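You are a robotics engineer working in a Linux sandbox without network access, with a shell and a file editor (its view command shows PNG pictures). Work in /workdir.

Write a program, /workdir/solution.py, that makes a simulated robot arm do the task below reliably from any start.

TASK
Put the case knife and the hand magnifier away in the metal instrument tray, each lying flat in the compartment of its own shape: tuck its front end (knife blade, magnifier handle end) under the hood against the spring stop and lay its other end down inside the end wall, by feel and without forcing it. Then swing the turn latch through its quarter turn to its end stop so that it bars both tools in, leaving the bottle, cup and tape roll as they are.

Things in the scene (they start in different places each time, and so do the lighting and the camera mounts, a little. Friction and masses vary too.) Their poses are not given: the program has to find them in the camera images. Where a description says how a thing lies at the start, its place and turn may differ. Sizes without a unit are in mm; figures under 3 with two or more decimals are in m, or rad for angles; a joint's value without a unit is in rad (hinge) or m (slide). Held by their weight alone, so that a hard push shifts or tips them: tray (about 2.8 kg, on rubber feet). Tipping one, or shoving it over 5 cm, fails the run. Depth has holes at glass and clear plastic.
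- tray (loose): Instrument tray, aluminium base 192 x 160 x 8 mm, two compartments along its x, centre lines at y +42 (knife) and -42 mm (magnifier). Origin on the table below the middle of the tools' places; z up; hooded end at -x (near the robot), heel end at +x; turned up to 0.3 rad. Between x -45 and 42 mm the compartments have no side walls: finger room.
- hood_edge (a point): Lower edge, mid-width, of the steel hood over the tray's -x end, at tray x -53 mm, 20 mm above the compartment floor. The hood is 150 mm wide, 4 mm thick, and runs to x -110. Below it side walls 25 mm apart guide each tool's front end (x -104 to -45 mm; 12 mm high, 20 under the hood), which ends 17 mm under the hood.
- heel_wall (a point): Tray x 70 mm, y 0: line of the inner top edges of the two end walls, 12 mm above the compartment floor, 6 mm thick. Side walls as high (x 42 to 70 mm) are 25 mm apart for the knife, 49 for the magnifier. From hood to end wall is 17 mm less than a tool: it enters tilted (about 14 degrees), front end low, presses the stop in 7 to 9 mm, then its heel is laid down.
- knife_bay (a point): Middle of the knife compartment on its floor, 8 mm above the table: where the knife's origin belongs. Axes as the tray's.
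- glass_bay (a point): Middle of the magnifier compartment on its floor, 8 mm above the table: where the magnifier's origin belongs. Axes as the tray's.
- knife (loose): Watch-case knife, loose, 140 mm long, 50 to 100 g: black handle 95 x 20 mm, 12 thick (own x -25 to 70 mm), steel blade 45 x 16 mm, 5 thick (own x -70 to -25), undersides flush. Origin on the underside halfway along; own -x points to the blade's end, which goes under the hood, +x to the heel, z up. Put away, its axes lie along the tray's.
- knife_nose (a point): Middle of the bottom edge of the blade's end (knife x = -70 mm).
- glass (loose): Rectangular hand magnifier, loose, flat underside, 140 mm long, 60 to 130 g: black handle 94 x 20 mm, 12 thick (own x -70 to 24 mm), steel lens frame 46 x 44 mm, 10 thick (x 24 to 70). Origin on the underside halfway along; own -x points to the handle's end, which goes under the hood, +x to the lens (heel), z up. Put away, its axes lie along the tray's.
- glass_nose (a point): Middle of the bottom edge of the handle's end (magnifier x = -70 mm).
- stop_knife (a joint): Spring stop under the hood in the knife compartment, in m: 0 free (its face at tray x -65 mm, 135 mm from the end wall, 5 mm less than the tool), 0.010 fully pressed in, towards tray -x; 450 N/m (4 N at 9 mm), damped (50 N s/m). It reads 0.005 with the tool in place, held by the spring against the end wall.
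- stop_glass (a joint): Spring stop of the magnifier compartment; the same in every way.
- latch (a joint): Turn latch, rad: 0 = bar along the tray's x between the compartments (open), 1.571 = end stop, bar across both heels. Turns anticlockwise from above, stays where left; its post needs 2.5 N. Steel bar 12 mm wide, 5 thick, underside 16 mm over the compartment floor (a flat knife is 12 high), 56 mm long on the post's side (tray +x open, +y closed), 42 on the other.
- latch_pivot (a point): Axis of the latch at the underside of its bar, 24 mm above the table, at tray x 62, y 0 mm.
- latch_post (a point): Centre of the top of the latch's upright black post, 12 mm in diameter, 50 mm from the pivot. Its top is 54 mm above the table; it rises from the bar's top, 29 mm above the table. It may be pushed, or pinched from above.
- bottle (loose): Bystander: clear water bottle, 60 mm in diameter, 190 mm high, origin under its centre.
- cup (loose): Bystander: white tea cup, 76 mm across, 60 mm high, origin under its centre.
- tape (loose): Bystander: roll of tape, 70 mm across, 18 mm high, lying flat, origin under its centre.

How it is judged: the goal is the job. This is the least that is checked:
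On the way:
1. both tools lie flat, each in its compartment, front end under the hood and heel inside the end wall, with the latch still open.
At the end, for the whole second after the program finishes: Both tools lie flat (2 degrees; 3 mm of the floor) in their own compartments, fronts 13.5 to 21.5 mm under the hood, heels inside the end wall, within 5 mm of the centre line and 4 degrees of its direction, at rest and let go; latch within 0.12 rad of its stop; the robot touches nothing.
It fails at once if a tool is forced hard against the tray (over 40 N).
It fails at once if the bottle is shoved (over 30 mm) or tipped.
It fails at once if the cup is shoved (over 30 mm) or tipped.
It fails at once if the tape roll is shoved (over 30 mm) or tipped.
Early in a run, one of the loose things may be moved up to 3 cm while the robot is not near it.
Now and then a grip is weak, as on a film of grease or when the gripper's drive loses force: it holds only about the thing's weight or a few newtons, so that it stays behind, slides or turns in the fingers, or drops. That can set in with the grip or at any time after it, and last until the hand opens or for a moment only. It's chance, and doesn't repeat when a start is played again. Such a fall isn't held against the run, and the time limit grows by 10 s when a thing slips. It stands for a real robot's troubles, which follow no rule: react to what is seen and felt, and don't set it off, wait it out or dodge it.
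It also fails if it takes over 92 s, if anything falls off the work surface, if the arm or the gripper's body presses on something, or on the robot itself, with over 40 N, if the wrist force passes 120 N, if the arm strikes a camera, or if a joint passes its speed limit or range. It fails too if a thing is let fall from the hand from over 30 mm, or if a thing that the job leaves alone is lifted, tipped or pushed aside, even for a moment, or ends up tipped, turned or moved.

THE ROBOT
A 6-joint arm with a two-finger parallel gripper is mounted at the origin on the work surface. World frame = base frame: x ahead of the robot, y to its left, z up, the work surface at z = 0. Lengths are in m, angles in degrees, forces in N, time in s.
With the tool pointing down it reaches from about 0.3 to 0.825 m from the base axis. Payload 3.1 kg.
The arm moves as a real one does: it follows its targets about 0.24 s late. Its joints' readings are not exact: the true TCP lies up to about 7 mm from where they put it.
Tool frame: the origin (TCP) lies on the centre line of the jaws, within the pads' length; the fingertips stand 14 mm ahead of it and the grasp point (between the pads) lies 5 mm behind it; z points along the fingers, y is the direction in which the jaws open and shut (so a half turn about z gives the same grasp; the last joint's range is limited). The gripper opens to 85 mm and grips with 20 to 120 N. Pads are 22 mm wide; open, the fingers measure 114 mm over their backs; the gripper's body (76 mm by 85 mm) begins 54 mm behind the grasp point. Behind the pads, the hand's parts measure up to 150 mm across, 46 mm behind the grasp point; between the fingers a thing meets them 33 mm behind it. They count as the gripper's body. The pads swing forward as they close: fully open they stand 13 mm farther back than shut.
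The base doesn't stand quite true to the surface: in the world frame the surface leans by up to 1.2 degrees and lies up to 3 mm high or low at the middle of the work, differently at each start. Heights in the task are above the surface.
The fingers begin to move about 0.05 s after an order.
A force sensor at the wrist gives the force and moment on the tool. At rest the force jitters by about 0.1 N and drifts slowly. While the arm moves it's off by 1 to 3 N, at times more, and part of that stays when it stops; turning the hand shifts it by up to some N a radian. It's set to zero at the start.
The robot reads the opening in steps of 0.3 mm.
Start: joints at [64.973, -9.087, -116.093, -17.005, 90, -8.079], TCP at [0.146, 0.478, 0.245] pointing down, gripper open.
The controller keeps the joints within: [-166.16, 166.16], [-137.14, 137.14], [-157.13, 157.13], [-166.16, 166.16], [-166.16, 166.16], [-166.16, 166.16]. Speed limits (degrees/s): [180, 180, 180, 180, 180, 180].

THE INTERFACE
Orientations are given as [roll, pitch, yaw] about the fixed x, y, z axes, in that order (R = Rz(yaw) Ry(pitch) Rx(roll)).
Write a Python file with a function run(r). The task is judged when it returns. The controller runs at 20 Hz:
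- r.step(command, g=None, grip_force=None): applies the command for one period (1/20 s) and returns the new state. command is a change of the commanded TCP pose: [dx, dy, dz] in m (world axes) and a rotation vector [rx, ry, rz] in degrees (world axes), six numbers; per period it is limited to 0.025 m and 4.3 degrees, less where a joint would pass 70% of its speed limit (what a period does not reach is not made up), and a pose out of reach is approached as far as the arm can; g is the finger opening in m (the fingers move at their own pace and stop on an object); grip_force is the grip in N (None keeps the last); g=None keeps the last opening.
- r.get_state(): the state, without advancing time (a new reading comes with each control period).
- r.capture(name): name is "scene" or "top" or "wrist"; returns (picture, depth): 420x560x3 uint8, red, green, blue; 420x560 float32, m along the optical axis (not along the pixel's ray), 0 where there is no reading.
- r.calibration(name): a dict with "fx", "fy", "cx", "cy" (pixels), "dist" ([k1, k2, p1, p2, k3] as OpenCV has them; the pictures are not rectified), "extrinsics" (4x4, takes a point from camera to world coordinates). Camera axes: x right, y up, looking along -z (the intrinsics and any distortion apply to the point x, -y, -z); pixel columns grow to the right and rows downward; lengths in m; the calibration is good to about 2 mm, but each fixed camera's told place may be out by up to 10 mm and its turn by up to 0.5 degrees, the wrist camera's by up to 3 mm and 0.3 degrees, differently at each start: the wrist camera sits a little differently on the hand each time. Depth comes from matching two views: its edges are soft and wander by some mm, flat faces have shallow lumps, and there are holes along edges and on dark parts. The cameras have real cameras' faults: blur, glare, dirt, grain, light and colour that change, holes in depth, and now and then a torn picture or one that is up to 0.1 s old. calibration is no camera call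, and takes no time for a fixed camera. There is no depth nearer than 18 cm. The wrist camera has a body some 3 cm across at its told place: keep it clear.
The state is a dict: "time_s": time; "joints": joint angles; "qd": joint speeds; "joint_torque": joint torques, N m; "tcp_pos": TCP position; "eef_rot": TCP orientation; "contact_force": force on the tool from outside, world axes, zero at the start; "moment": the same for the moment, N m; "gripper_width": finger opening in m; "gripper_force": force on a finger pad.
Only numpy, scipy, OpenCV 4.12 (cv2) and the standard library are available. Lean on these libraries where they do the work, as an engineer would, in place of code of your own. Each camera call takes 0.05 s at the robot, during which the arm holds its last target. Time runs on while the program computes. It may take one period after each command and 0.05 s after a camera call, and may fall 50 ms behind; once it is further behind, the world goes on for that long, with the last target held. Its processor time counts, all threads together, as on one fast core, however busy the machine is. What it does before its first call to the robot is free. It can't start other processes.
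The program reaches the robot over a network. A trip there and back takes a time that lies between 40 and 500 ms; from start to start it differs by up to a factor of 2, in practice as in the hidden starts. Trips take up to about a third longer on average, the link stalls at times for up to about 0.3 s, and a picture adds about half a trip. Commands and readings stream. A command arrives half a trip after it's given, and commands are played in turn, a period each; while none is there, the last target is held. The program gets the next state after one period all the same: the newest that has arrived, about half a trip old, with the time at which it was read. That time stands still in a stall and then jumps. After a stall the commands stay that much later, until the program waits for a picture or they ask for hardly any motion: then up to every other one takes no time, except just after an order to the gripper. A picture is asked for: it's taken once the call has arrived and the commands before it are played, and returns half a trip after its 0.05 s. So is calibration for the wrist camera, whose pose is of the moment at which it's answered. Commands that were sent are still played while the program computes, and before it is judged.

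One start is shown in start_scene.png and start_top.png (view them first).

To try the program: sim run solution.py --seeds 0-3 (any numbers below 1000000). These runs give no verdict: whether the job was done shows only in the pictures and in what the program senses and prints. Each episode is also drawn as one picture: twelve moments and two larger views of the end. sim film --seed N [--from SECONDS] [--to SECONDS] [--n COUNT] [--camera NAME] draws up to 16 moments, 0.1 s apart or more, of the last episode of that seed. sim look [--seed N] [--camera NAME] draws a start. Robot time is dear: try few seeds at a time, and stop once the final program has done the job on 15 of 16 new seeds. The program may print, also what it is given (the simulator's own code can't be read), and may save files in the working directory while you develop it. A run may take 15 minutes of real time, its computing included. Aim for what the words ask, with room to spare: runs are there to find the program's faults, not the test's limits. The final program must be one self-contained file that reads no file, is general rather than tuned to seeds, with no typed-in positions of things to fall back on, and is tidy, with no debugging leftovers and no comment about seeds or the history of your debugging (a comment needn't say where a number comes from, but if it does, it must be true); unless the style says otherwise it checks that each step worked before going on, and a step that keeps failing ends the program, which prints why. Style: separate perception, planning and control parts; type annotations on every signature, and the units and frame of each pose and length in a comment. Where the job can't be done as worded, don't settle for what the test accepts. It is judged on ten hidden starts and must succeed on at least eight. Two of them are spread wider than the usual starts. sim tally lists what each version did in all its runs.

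View /workdir/start_scene.png

View /workdir/start_top.png

```bash
cd /workdir; ls -la; sim --help; sim run --help; sim film --help; sim look --help; nproc; python3 -V
```

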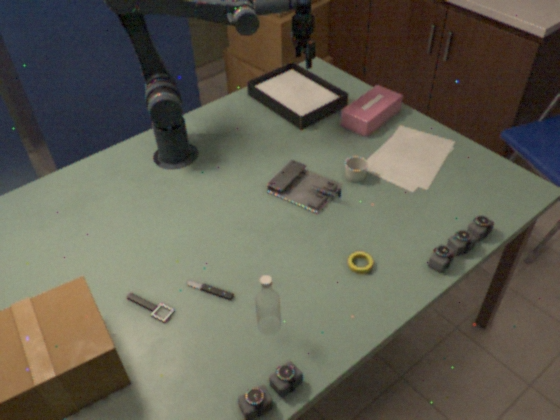

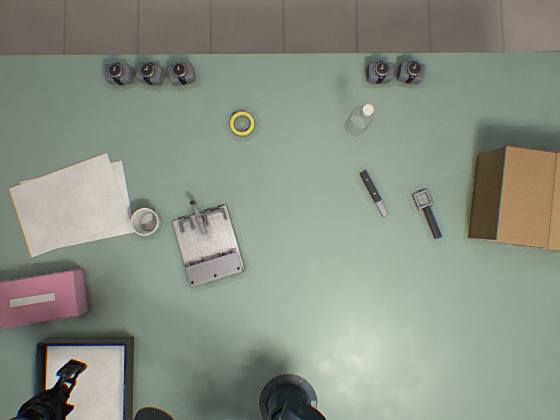

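```text
total 632
drwxr-xr-x  3 agent agent   4096 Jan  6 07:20 .
drwxr-xr-x 23 root  root    4096 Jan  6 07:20 ..
drwxr-xr-x  2 agent agent   4096 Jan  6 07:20 pics
-rw-r--r--  1 agent agent 318445 Jan  1  1970 start_scene.png
-rw-r--r--  1 agent agent 312551 Jan  1  1970 start_top.png
usage: sim [-h] {run,look,film,tally} ...

positional arguments:
  {run,look,film,tally}

options:
  -h, --help            show this help message and exit
usage: sim run [-h] [--seeds SEEDS] [--film] program

positional arguments:
  program

options:
  -h, --help     show this help message and exit
  --seeds SEEDS
  --film
usage: sim film [-h] [--seed SEED] [--from START] [--to STOP] [--n N]
                [--camera CAMERA]

options:
  -h, --help       show this help message and exit
  --seed SEED
  --from START
  --to STOP
  --n N
  --camera CAMERA
usage: sim look [-h] [--seed SEED] [--camera CAMERA]

options:
  -h, --help       show this help message and exit
  --seed SEED
  --camera CAMERA
4
Python 3.13.15
```

```bash
cd /workdir; for s in 1 2 3 4 5 6; do sim look --seed $s --camera top; done; ls pics; python3 -c "import cv2,scipy,numpy;print(cv2.__version__,scipy.__version__,numpy.__version__)"; python3 -c "import matplotlib"; sim tally
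```

```text
picture: /workdir/pics/look_1.png
picture: /workdir/pics/look_2.png
picture: /workdir/pics/look_3.png
picture: /workdir/pics/look_4.png
picture: /workdir/pics/look_5.png
picture: /workdir/pics/look_6.png
look_1.png
look_2.png
look_3.png
look_4.png
look_5.png
look_6.png
4.12.0 1.16.1 2.3.5
no runs yet
Traceback (most recent call last):
  File "<string>", line 1, in <module>
    import matplotlib
ModuleNotFoundError: No module named 'matplotlib'
```

```bash
cd /workdir; for s in 7 8 9 10 11 12; do sim look --seed $s --camera top >/dev/null; done; python3 -c "
import cv2,numpy as np
im=[cv2.imread(f'pics/look_{i}.png') for i in range(1,13)]
print(im[0].shape)
im=[cv2.resize(i,(560,420)) for i in im]
cv2.imwrite('m.png',np.vstack([np.hstack(im[i:i+3]) for i in (0,3,6,9)]))"
```

View /workdir/m.png

```text
(420, 560, 3)
```

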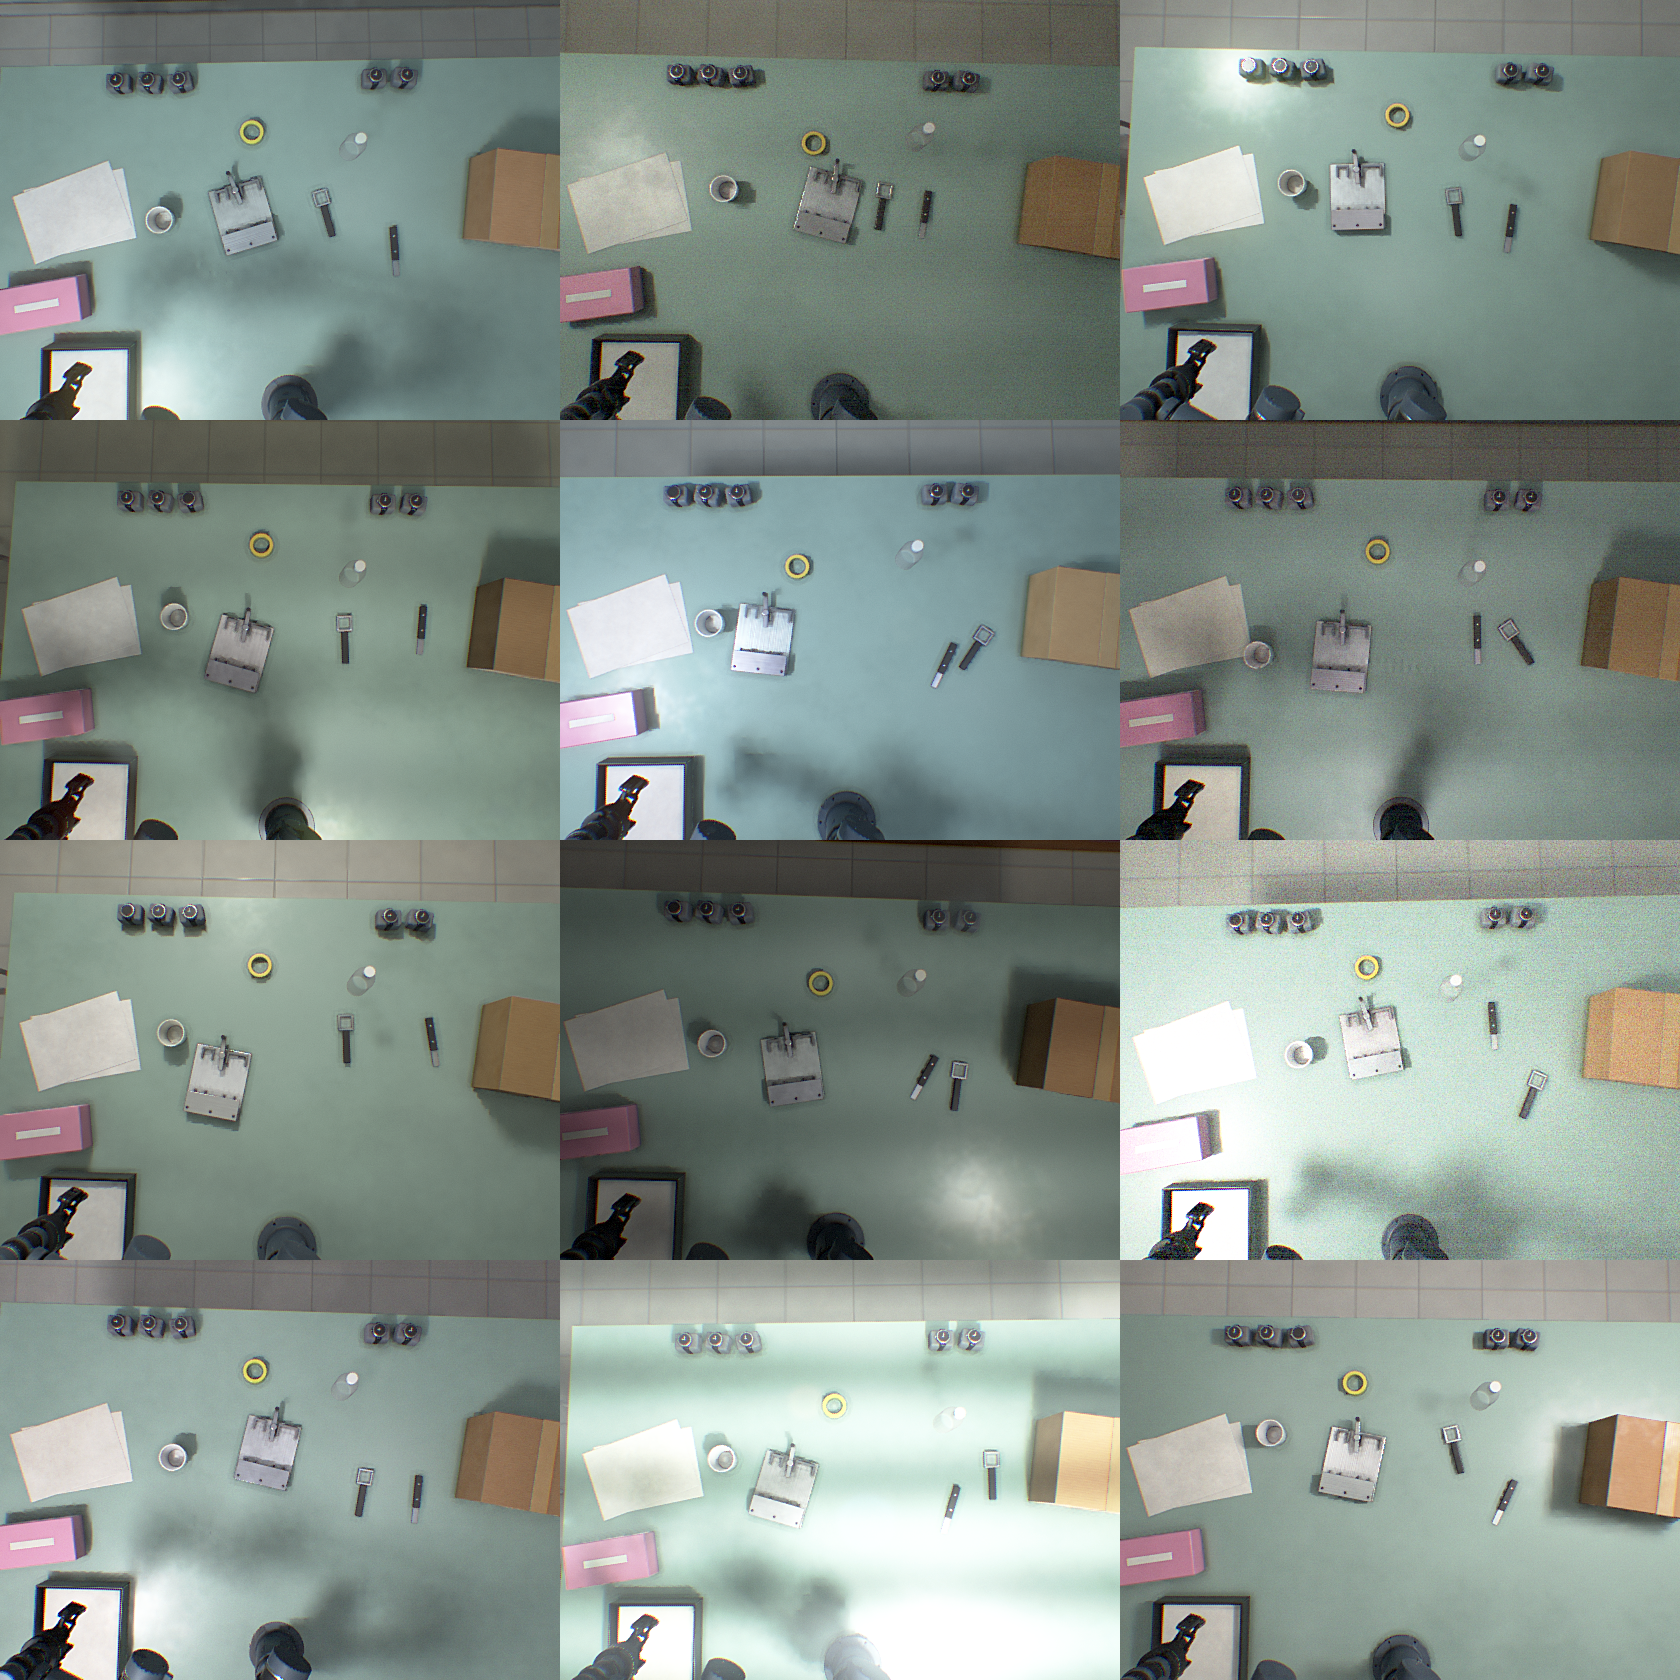

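```bash
cd /workdir; mkdir -p data; cat > probe.py <<'E'
import numpy as np, pickle, time
from scipy.spatial.transform import Rotation as R
def run(r):
    s=r.get_state(); print(s)
    out={}
    for n in ("top","scene","wrist"):
        t=r.get_state()['time_s']
        im,d=r.capture(n); c=r.calibration(n); out[n]=(im,d,c,r.get_state()); print(n,c,t,r.get_state()['time_s'])
    P=np.array(s['tcp_pos'],float); Q=R.from_euler('xyz',s['eef_rot'],degrees=True)
    log=[]
    def go(p,q,n):
        nonlocal P,Q
        dp=np.array(p)-P; dr=(q*Q.inv()).as_rotvec(degrees=True)
        u=np.linspace(0,1,n+1); u=u*u*(3-2*u)
        for du in np.diff(u):
            s=r.step(list(dp*du)+list(dr*du)); P=P+dp*du; log.append((P.copy(),s))
        Q=q
        for i in range(14): s=r.step([0]*6); log.append((P.copy(),s))
        print(s)
    def shot(k):
        im,d=r.capture('wrist'); c=r.calibration('wrist'); out[k]=(im,d,c,r.get_state())
    go([0.45,0.15,0.28],R.from_euler('xyz',[180,0,180],degrees=True) if abs(s['eef_rot'][2])>90 else R.from_euler('xyz',[180,0,0],degrees=True),45); shot('a')
    go([0.48,0.15,0.16],Q,20); shot('b')
    go([0.48,-0.28,0.28],Q,40); shot('c')
    go([0.48,-0.28,0.16],Q,20); shot('d')
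    out['log']=log
    pickle.dump(out,open('/workdir/data/p_%d.pkl'%int(time.time()*1000%1e8),'wb'))
E
sim run probe.py --seeds 1; ls data pics
```

```text
seed 1: ran (11.54 s)
  peaks (forces smoothed over 0.04 s; joint_speed as a share of its limit): {'wrist_N': 2.04, 'joint_speed': 0.22}
  printed:
    {'time_s': 0.0, 'joints': array([  65.23890003,   -9.08237023, -116.10689508,  -16.57258708,
             90.20395006,   -8.07837614]), 'qd': array([-0.0809256 , -0.0266687 , -0.09281445, -0.03146459,  0.16475821,
            0.16863297]), 'joint_torque': array([ -0.22204934, -23.29527109,  27.7471323 ,  -4.63675271,
             0.03218403,   0.04193716]), 'tcp_pos': array([0.14207429, 0.47770543, 0.24356946]), 'eef_rot': array([-179.73456339,    0.41879252,   73.31744189]), 'contact_force': array([0., 0., 0.]), 'moment': array([0.00885666, 0.0059041 , 0.00333729]), 'gripper_force': 0.0, 'gripper_width': 0.08544900000000001}
    top {'fx': 428.39124999999996, 'fy': 428.39124999999996, 'cx': 276.79625000000004, 'cy': 189.97875, 'dist': array([0., 0., 0., 0., 0.]), 'extrinsics': array([[-0.02006466,  0.99732829, -0.07024018,  0.51062149],
           [-0.99979168, -0.02027801, -0.0023256 ,  0.03330402],
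           [-0.00374371,  0.07017888,  0.9975274 ,  1.2523178 ],
           [ 0.        ,  0.        ,  0.        ,  1.        ]])} 0.0 0.1083
    scene {'fx': 537.7166666666667, 'fy': 537.7166666666667, 'cx': 285.21666666666664, 'cy': 222.56666666666666, 'dist': array([-0.0057,  0.    ,  0.    ,  0.    ,  0.    ]), 'extrinsics': array([[ 0.6456816 , -0.533534  ,  0.54629364,  1.44843936],
           [ 0.76360194,  0.45367574, -0.45944575, -0.67947609],
           [-0.00271025,  0.71380655,  0.70033768,  1.15041791],
           [ 0.        ,  0.        ,  0.        ,  1.        ]])} 0.1083 0.2417
    wrist {'fx': 431.69875, 'fy': 431.69875, 'cx': 276.805, 'cy': 189.98749999999998, 'dist': array([0., 0., 0., 0., 0.]), 'extrinsics': array([[ 0.9577812 ,  0.26912241,  0.10113511,  0.18238943],
           [-0.28745178,  0.90273636,  0.3200602 ,  0.55529855],
           [-0.00516297, -0.33561911,  0.94198363,  0.37133032],
           [ 0.        ,  0.        ,  0.        ,  1.        ]])} 0.2417 0.4167
    {'time_s': 3.3667, 'joints': array([  10.0816855 ,  -14.92360294, -114.94586477,  -10.37104201,
             89.61210555,   10.31815918]), 'qd': array([0.01265896, 0.1363567 , 0.20150769, 0.07368903, 0.15608633,
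           0.01176662]), 'joint_torque': array([-4.13450603, -4.60131518, 28.26861934, -7.2668243 ,  0.76342809,
            0.90069303]), 'tcp_pos': array([0.45348379, 0.15051807, 0.28162481]), 'eef_rot': array([179.68084956,  -0.41261678,  -0.23650513]), 'contact_force': array([-3.18299295,  0.08453475, -0.03206246]), 'moment': array([ 0.01118916,  0.03225571, -0.02077158]), 'gripper_force': 0.0, 'gripper_width': 0.08544900000000001}
    {'time_s': 5.25, 'joints': array([   9.4636884 ,   -1.14374078, -123.94108992,  -33.20119008,
             89.66173477,    9.74681135]), 'qd': array([-0.04953598,  0.14604379, -0.19157651, -0.13694025, -0.03783149,
           -0.15391195]), 'joint_torque': array([-4.24374338, -8.15847512, 10.23961048, -7.31333174,  0.87776161,
           -0.88834649]), 'tcp_pos': array([0.48380494, 0.15059802, 0.1621516 ]), 'eef_rot': array([179.73498592,  -0.45527793,  -0.28326214]), 'contact_force': array([-3.03068449,  0.21349131, -0.08781695]), 'moment': array([ 0.00043521,  0.0174261 , -0.01195522]), 'gripper_force': 0.0, 'gripper_width': 0.08544900000000001}
    {'time_s': 8.1417, 'joints': array([ -37.23437715,   -0.70208601, -102.6761699 ,  -12.45751965,
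             90.02500336,  -36.98977096]), 'qd': array([-0.09737527,  0.16700178,  0.12629829, -0.00022349,  0.01089627,
           -0.06622336]), 'joint_torque': array([ -3.81030729, -10.052106  ,  28.14483266,  -1.65690333,
             0.81968708,  -0.92646016]), 'tcp_pos': array([ 0.48361762, -0.27913804,  0.28157279]), 'eef_rot': array([179.72909638,  -0.40118289,  -0.24355227]), 'contact_force': array([-2.92216114,  0.0895092 ,  0.15463702]), 'moment': array([-0.00348328,  0.02432586, -0.01332256]), 'gripper_force': 0.0, 'gripper_width': 0.08544900000000001}
    {'time_s': 10.025, 'joints': array([ -37.26053936,    7.41334634, -114.94812881,  -32.87575289,
             90.04017382,  -36.99778425]), 'qd': array([-0.0441599 ,  0.0983051 , -0.20827276, -0.14150942, -0.0820517 ,
           -0.05999063]), 'joint_torque': array([ -4.15239724, -11.64593711,  10.28026817,  -7.21376239,
             0.86373492,  -0.84240969]), 'tcp_pos': array([ 0.48375161, -0.27948507,  0.16207742]), 'eef_rot': array([179.72259477,  -0.43490608,  -0.26152197]), 'contact_force': array([-3.07386675, -0.00992492,  0.02951806]), 'moment': array([ 0.00598263,  0.02682139, -0.02394471]), 'gripper_force': 0.0, 'gripper_width': 0.08544900000000001}
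seed 1 drawn, picture: /workdir/pics/film_1_1.png
1 run
data:
p_20228662.pkl

pics:
film_1_1.png
look_1.png
look_10.png
look_11.png
look_12.png
look_2.png
look_3.png
look_4.png
look_5.png
look_6.png
look_7.png
look_8.png
look_9.png
```

```bash
cd /workdir; cat > v.py <<'E'
import pickle,glob,numpy as np,cv2,sys
np.set_printoptions(precision=4,suppress=True,linewidth=200)
from scipy.spatial.transform import Rotation as R
o=pickle.load(open(sorted(glob.glob('data/p_*'))[0],'rb'))
for k in ('top','scene','wrist'): print(o[k][3]['tcp_pos'],o[k][3]['eef_rot'])
for P,s in o['log'][:95]: print(s['time_s'],P,s['tcp_pos'],s['contact_force'],s['moment'])
rows=[]
for k in ('wrist','a','b','c','d'):
    im,d,c,s=o[k]
    T=np.eye(4);T[:3,:3]=R.from_euler('xyz',s['eef_rot'],degrees=True).as_matrix();T[:3,3]=s['tcp_pos']
    print(np.linalg.inv(T)@c['extrinsics'])
def hm(k):
    im,d,c,s=o[k]
    v,u=np.mgrid[:420,:560]
    p=np.stack([(u-c['cx'])/c['fx']*d,-(v-c['cy'])/c['fy']*d,-d],-1)@c['extrinsics'][:3,:3].T+c['extrinsics'][:3,3]
    h=cv2.applyColorMap(np.clip((p[...,2]+.015)/.06*255,0,255).astype('uint8'),cv2.COLORMAP_JET);h[d==0]=0
    return np.hstack([im[...,::-1],h])
cv2.imwrite('m.png',np.vstack([np.hstack([hm('a'),hm('b')]),np.hstack([hm('c'),hm('d')]),np.hstack([hm('top'),hm('scene')])]))
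E
python3 v.py
```

View /workdir/m.png

```text
[0.1421 0.4777 0.2437] [-179.7361    0.4102   73.3154]
[0.1421 0.4778 0.2437] [-179.7383    0.4048   73.3166]
[0.1421 0.4778 0.2437] [-179.7394    0.4016   73.3163]
0.4667 [0.1425 0.4772 0.2436] [0.1421 0.4778 0.2437] [0.0269 0.0965 0.0723] [ 0.0026  0.0003 -0.0164]
0.5167 [0.1438 0.4758 0.2438] [0.1421 0.4778 0.2437] [-0.0405  0.0713  0.0008] [-0.0062 -0.0069 -0.0009]
0.5667 [0.146  0.4735 0.244 ] [0.1421 0.4778 0.2437] [0.0927 0.0721 0.0573] [ 0.002  -0.0045 -0.0062]
0.6167 [0.1489 0.4704 0.2444] [0.1421 0.4777 0.2438] [-0.0231  0.1841 -0.2367] [ 0.0077 -0.0153 -0.0093]
0.6667 [0.1526 0.4665 0.2448] [0.1423 0.4777 0.2443] [-0.751   0.4174 -0.6144] [0.0211 0.0285 0.006 ]
0.7167 [0.157  0.4618 0.2453] [0.1435 0.4773 0.2453] [ 0.0336  0.1308 -1.0823] [ 0.0048  0.0105 -0.0003]
0.7667 [0.1621 0.4564 0.2459] [0.1455 0.4766 0.2469] [-0.2612  0.758  -0.9363] [0.0148 0.0284 0.0015]
0.8167 [0.1678 0.4503 0.2466] [0.1486 0.4754 0.249 ] [-0.2821  0.8505  0.209 ] [ 0.0257 -0.0109  0.0049]
0.8667 [0.1741 0.4436 0.2474] [0.1517 0.473  0.2498] [-0.6497  0.5981 -0.3463] [0.0141 0.0239 0.0028]
0.9167 [0.1809 0.4363 0.2482] [0.1553 0.4696 0.2498] [-1.0165  0.4906 -0.7673] [ 0.0128  0.0225 -0.004 ]
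0.9667 [0.1883 0.4285 0.249 ] [0.1597 0.4656 0.2501] [ 0.4432  0.5868 -0.4219] [0.0032 0.0174 0.0118]
1.0167 [0.1961 0.4202 0.25  ] [0.1644 0.4605 0.2502] [-0.3855 -0.5177  0.6942] [0.0018 0.0231 0.0033]
1.0667 [0.2043 0.4115 0.2509] [0.1696 0.4546 0.2502] [-1.8853 -0.1065  0.0565] [ 0.0086  0.0258 -0.0008]
1.1167 [0.2129 0.4023 0.252 ] [0.1755 0.4484 0.2506] [-1.6439 -0.427  -0.7015] [0.0048 0.0226 0.0043]
1.1667 [0.2219 0.3927 0.253 ] [0.1819 0.4418 0.2514] [-2.1492 -0.8335 -1.8812] [ 0.0032  0.0177 -0.0052]
1.2167 [0.2312 0.3829 0.2541] [0.1889 0.4346 0.2523] [-0.7521  0.3849 -0.4804] [0.     0.0119 0.0069]
1.2667 [0.2407 0.3727 0.2552] [0.1963 0.4269 0.2532] [-0.0512  1.0005  0.291 ] [0.0099 0.0316 0.0158]
1.3167 [0.2505 0.3624 0.2564] [0.2042 0.4187 0.2542] [-0.634  -0.1518  1.558 ] [0.0034 0.0202 0.0101]
1.3667 [0.2604 0.3518 0.2576] [0.2125 0.4101 0.2552] [0.5525 0.7812 1.3089] [0.0208 0.0149 0.008 ]
1.4167 [0.2705 0.341  0.2588] [0.2211 0.4011 0.2563] [ 0.4045 -0.3376 -0.0585] [ 0.0002  0.0103 -0.0058]
1.4667 [0.2807 0.3302 0.26  ] [0.2301 0.3917 0.2574] [-0.3296  1.2322 -1.5074] [-0.0023  0.0122 -0.0032]
1.5167 [0.2909 0.3193 0.2612] [0.2394 0.382  0.2585] [-0.7212 -1.2792  0.5805] [-0.0119  0.0202  0.0085]
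1.5667 [0.3012 0.3084 0.2624] [0.2489 0.372  0.2596] [-1.5219  0.745  -0.5577] [0.0134 0.0102 0.0009]
1.6167 [0.3114 0.2975 0.2636] [0.2586 0.3618 0.2608] [-2.8105  1.9348 -2.0961] [-0.002   0.0121  0.0075]
1.6667 [0.3216 0.2867 0.2648] [0.2685 0.3514 0.262 ] [-3.5381  1.728  -0.0676] [-0.0089  0.0159 -0.0052]
1.7167 [0.3317 0.2759 0.266 ] [0.2785 0.3409 0.2631] [-2.4574 -0.9877 -0.6474] [0.0005 0.0153 0.005 ]
1.7667 [0.3416 0.2654 0.2672] [0.2886 0.3303 0.2643] [-3.132   0.5354  0.5692] [-0.0067  0.029   0.0152]
1.8167 [0.3514 0.255  0.2683] [0.2987 0.3195 0.2655] [-0.8186  1.4649  1.4569] [-0.0071  0.0126  0.0028]
1.8667 [0.3609 0.2448 0.2695] [0.3085 0.3086 0.2662] [-2.072   0.0792  4.5014] [-0.0043  0.009   0.0082]
1.9167 [0.3702 0.235  0.2706] [0.3181 0.2976 0.2661] [-1.1698 -0.1378  1.7064] [-0.0109 -0.0011  0.0049]
1.9667 [0.3791 0.2254 0.2716] [0.3273 0.2865 0.2655] [-1.7934  1.4879  0.7118] [ 0.0063 -0.0085 -0.0023]
2.0167 [0.3878 0.2162 0.2726] [0.3362 0.2754 0.2654] [-2.3889 -0.5557 -1.8129] [-0.0075  0.0184 -0.0065]
2.0667 [0.396  0.2075 0.2736] [0.3459 0.2651 0.2677] [-2.2388  0.4072  0.3405] [-0.0006  0.0151 -0.0017]
2.1167 [0.4038 0.1992 0.2745] [0.3555 0.2551 0.2696] [-2.7264  0.6121 -0.3743] [-0.0185  0.0114  0.0091]
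2.1667 [0.4111 0.1914 0.2754] [0.3646 0.2451 0.2707] [-0.8603  0.6302 -1.0935] [-0.0122  0.0253 -0.0044]
2.2167 [0.418  0.1841 0.2762] [0.3735 0.2355 0.2718] [-0.6393  0.1198 -1.6431] [-0.0226  0.0033  0.0091]
2.2667 [0.4243 0.1774 0.277 ] [0.3821 0.2261 0.2729] [-0.6774 -0.2567  1.1065] [-0.0165  0.0122 -0.0023]
2.3167 [0.43   0.1713 0.2776] [0.3904 0.2171 0.2739] [-0.6422  0.0606  0.8742] [-0.0248  0.0157 -0.0052]
2.3667 [0.435  0.1659 0.2782] [0.3982 0.2085 0.2747] [-1.504   0.4207  0.8858] [-0.0125  0.0151 -0.0024]
2.4167 [0.4394 0.1612 0.2788] [0.4055 0.2003 0.2755] [-2.3131 -1.6514  0.9289] [-0.0302  0.005  -0.0068]
2.4667 [0.4431 0.1573 0.2792] [0.4123 0.1927 0.2762] [-2.2755 -0.9166 -0.0418] [-0.0153  0.0125 -0.011 ]
2.5167 [0.4461 0.1542 0.2795] [0.4186 0.1855 0.2768] [-2.8512  0.376   1.8562] [-0.0091  0.0086 -0.006 ]
2.5667 [0.4482 0.1519 0.2798] [0.4245 0.1788 0.2773] [-2.414   0.3638 -1.0478] [-0.0146  0.0005 -0.0203]
2.6167 [0.4496 0.1505 0.2799] [0.4298 0.1725 0.2778] [-1.9882  0.1707  1.8235] [-0.0161  0.0103 -0.0196]
2.6667 [0.45 0.15 0.28] [0.4348 0.1668 0.2783] [-2.5996  0.1907  1.6843] [-0.0061  0.0014  0.0044]
2.7167 [0.45 0.15 0.28] [0.4395 0.1616 0.279 ] [-2.4362 -1.3167  0.6804] [-0.0165  0.0068 -0.0007]
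2.7667 [0.45 0.15 0.28] [0.4439 0.1569 0.2799] [-3.4609  0.059   0.8123] [-0.0152  0.001  -0.0138]
2.8167 [0.45 0.15 0.28] [0.4475 0.152  0.2804] [-2.8161 -1.3102  1.5851] [-0.0547 -0.0375 -0.0147]
2.8667 [0.45 0.15 0.28] [0.4493 0.1513 0.2807] [-2.6818  0.6937 -0.0947] [ 0.0045  0.0004 -0.005 ]
2.9167 [0.45 0.15 0.28] [0.4507 0.1503 0.2809] [-3.2232 -0.4777 -0.0155] [-0.0063  0.0098 -0.0103]
2.9667 [0.45 0.15 0.28] [0.4517 0.1499 0.2811] [-3.3929  0.0867  0.0546] [ 0.0018  0.0216 -0.0093]
3.0167 [0.45 0.15 0.28] [0.4523 0.1497 0.2812] [-2.9641 -0.2664 -0.1576] [-0.017   0.0174 -0.0083]
3.0667 [0.45 0.15 0.28] [0.4527 0.1499 0.2813] [-3.2139  0.0945 -0.0103] [ 0.0051  0.0181 -0.0139]
3.1167 [0.45 0.15 0.28] [0.453  0.15   0.2814] [-2.8608 -0.0249  0.0888] [ 0.0014  0.0157 -0.0236]
3.1667 [0.45 0.15 0.28] [0.4532 0.1502 0.2815] [-3.0932  0.1654  0.0641] [ 0.0026  0.0248 -0.0151]
3.2167 [0.45 0.15 0.28] [0.4533 0.1503 0.2815] [-2.8932  0.1525 -0.0687] [ 0.0011  0.025  -0.0077]
3.2667 [0.45 0.15 0.28] [0.4534 0.1504 0.2816] [-2.9815  0.1926 -0.1384] [ 0.0077  0.0277 -0.0112]
3.3167 [0.45 0.15 0.28] [0.4534 0.1505 0.2816] [-3.1008  0.1319 -0.0851] [ 0.011   0.0343 -0.0038]
3.3667 [0.45 0.15 0.28] [0.4535 0.1505 0.2816] [-3.183   0.0845 -0.0321] [ 0.0112  0.0323 -0.0208]
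3.6 [0.4502 0.15   0.2791] [0.4536 0.1507 0.2817] [-3.021   0.1566 -0.1701] [ 0.0008  0.0189 -0.0154]
3.65 [0.4508 0.15   0.2766] [0.4536 0.1507 0.2817] [-3.0524  0.1518 -0.1295] [ 0.0053  0.0184 -0.0101]
3.7 [0.4518 0.15   0.2727] [0.4536 0.1507 0.2817] [-3.1007  0.0533 -0.1636] [ 0.0078  0.0236 -0.0156]
3.75 [0.4531 0.15   0.2675] [0.4538 0.1508 0.2817] [-2.6799  0.2027 -0.1107] [-0.0079  0.0379 -0.0134]
3.8 [0.4547 0.15   0.2613] [0.4544 0.1509 0.2818] [-2.8456  0.0498 -0.0443] [-0.0072  0.0514 -0.0119]
3.85 [0.4565 0.15   0.2541] [0.4555 0.151  0.2818] [-3.0855  0.4355 -0.6096] [ 0.0038  0.0234 -0.0209]
3.9 [0.4585 0.15   0.2462] [0.4572 0.1511 0.2816] [-3.5065  0.1237  0.9541] [-0.0064  0.0176 -0.0077]
3.95 [0.4606 0.15   0.2378] [0.4582 0.1511 0.2785] [-4.2632 -0.2276 -0.8598] [ 0.0059  0.0224 -0.011 ]
4.0 [0.4628 0.15   0.229 ] [0.4588 0.151  0.2731] [-3.6173  0.2673 -0.4404] [-0.0048  0.0356 -0.0175]
4.05 [0.465 0.15  0.22 ] [0.4598 0.1509 0.267 ] [-2.9357  1.0726  0.3958] [-0.0029  0.0477 -0.0073]
4.1 [0.4672 0.15   0.211 ] [0.4614 0.1509 0.2608] [-3.5557  0.2043  0.2445] [0.0106 0.0293 0.0015]
4.15 [0.4694 0.15   0.2022] [0.4633 0.1509 0.254 ] [-2.6634 -0.4367  0.9397] [ 0.0017  0.0271 -0.0089]
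4.2 [0.4715 0.15   0.1938] [0.4653 0.1509 0.2465] [-3.2969 -0.4184  0.3562] [-0.0084  0.0285 -0.0157]
4.25 [0.4735 0.15   0.1859] [0.4673 0.1509 0.2384] [-2.9373 -1.1517 -0.3492] [-0.0105  0.0264 -0.0188]
4.3 [0.4753 0.15   0.1788] [0.4695 0.1509 0.2301] [-1.758   0.2012 -0.1271] [ 0.0052  0.0172 -0.0134]
4.35 [0.4769 0.15   0.1725] [0.4716 0.1509 0.2217] [-1.9779 -0.5108  0.9625] [ 0.0059  0.0346 -0.0081]
4.4 [0.4782 0.15   0.1673] [0.4737 0.1509 0.2133] [-3.318   0.6666  1.5541] [ 0.0101  0.0196 -0.0192]
4.45 [0.4792 0.15   0.1634] [0.4757 0.1509 0.2051] [-3.2797  0.1215  0.7823] [ 0.0099  0.0219 -0.013 ]
4.5 [0.4798 0.15   0.1609] [0.4776 0.1509 0.1973] [-2.9667  0.8306  0.6718] [-0.0012  0.0125 -0.0203]
4.55 [0.48 0.15 0.16] [0.4792 0.1508 0.1901] [-1.2716  0.0186  0.7742] [ 0.0118  0.0276 -0.0101]
4.6 [0.48 0.15 0.16] [0.4807 0.1508 0.1836] [-1.9645 -0.4148  0.6132] [-0.0031  0.0132 -0.0168]
4.65 [0.48 0.15 0.16] [0.4819 0.1507 0.1781] [-1.8015 -0.6988 -0.0022] [-0.0054  0.0223 -0.0156]
4.7 [0.48 0.15 0.16] [0.4828 0.1507 0.1736] [-2.048  -0.8579 -1.0527] [ 0.0001  0.0105 -0.0104]
4.75 [0.48 0.15 0.16] [0.4834 0.1507 0.1702] [-2.5096  0.164   0.0963] [ 0.0071  0.0217 -0.0165]
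4.8 [0.48 0.15 0.16] [0.4837 0.1506 0.1677] [-2.9819 -0.0028  0.135 ] [ 0.0026  0.0159 -0.0047]
4.85 [0.48 0.15 0.16] [0.4839 0.1506 0.166 ] [-2.6017  0.2055  0.085 ] [-0.0053  0.0188 -0.0022]
4.9 [0.48 0.15 0.16] [0.4839 0.1506 0.1648] [-3.0253  0.0494  0.0382] [ 0.0029  0.0182 -0.014 ]
4.95 [0.48 0.15 0.16] [0.484  0.1506 0.164 ] [-3.285  -0.3151 -0.0816] [-0.006   0.0158 -0.0045]
5.0 [0.48 0.15 0.16] [0.484  0.1506 0.1634] [-3.2128 -0.2579  0.2643] [-0.0014  0.0229 -0.0286]
5.05 [0.48 0.15 0.16] [0.484  0.1506 0.163 ] [-3.2663 -0.0261  0.0506] [ 0.0026  0.0302 -0.0055]
5.1 [0.48 0.15 0.16] [0.4839 0.1506 0.1627] [-3.0138  0.2054 -0.0301] [-0.0021  0.027   0.0004]
5.15 [0.48 0.15 0.16] [0.4839 0.1506 0.1624] [-2.9304 -0.0103  0.2724] [-0.004   0.0264 -0.016 ]
5.2 [0.48 0.15 0.16] [0.4838 0.1506 0.1623] [-3.045   0.1305  0.1694] [ 0.0053  0.017  -0.0066]
5.25 [0.48 0.15 0.16] [0.4838 0.1506 0.1622] [-3.0307  0.2135 -0.0878] [ 0.0004  0.0174 -0.012 ]
5.4917 [0.48   0.1492 0.1602] [0.4837 0.1506 0.1619] [-2.8933  0.1008  0.1352] [-0.0047  0.0174 -0.0125]
5.5417 [0.48   0.1469 0.1609] [0.4837 0.1506 0.1618] [-2.8495  0.1523  0.3151] [ 0.0035  0.0129 -0.0155]
[[-0.0003  0.9443  0.329   0.0849]
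 [ 1.      0.0001  0.0007  0.0157]
 [ 0.0006  0.329  -0.9443 -0.1283]
 [ 0.      0.      0.      1.    ]]
[[-0.0003  0.9443  0.329   0.0849]
 [ 1.      0.0001  0.0007  0.0157]
 [ 0.0006  0.329  -0.9443 -0.1283]
 [ 0.      0.      0.      1.    ]]
[[-0.0003  0.9443  0.329   0.0849]
 [ 1.      0.0001  0.0007  0.0157]
 [ 0.0006  0.329  -0.9443 -0.1283]
 [ 0.      0.      0.      1.    ]]
[[-0.0003  0.9443  0.329   0.0849]
 [ 1.      0.0001  0.0007  0.0157]
 [ 0.0006  0.329  -0.9443 -0.1283]
 [ 0.      0.      0.      1.    ]]
[[-0.0003  0.9443  0.329   0.0849]
 [ 1.      0.0001  0.0007  0.0157]
 [ 0.0006  0.329  -0.9443 -0.1283]
 [ 0.      0.      0.      1.    ]]
```

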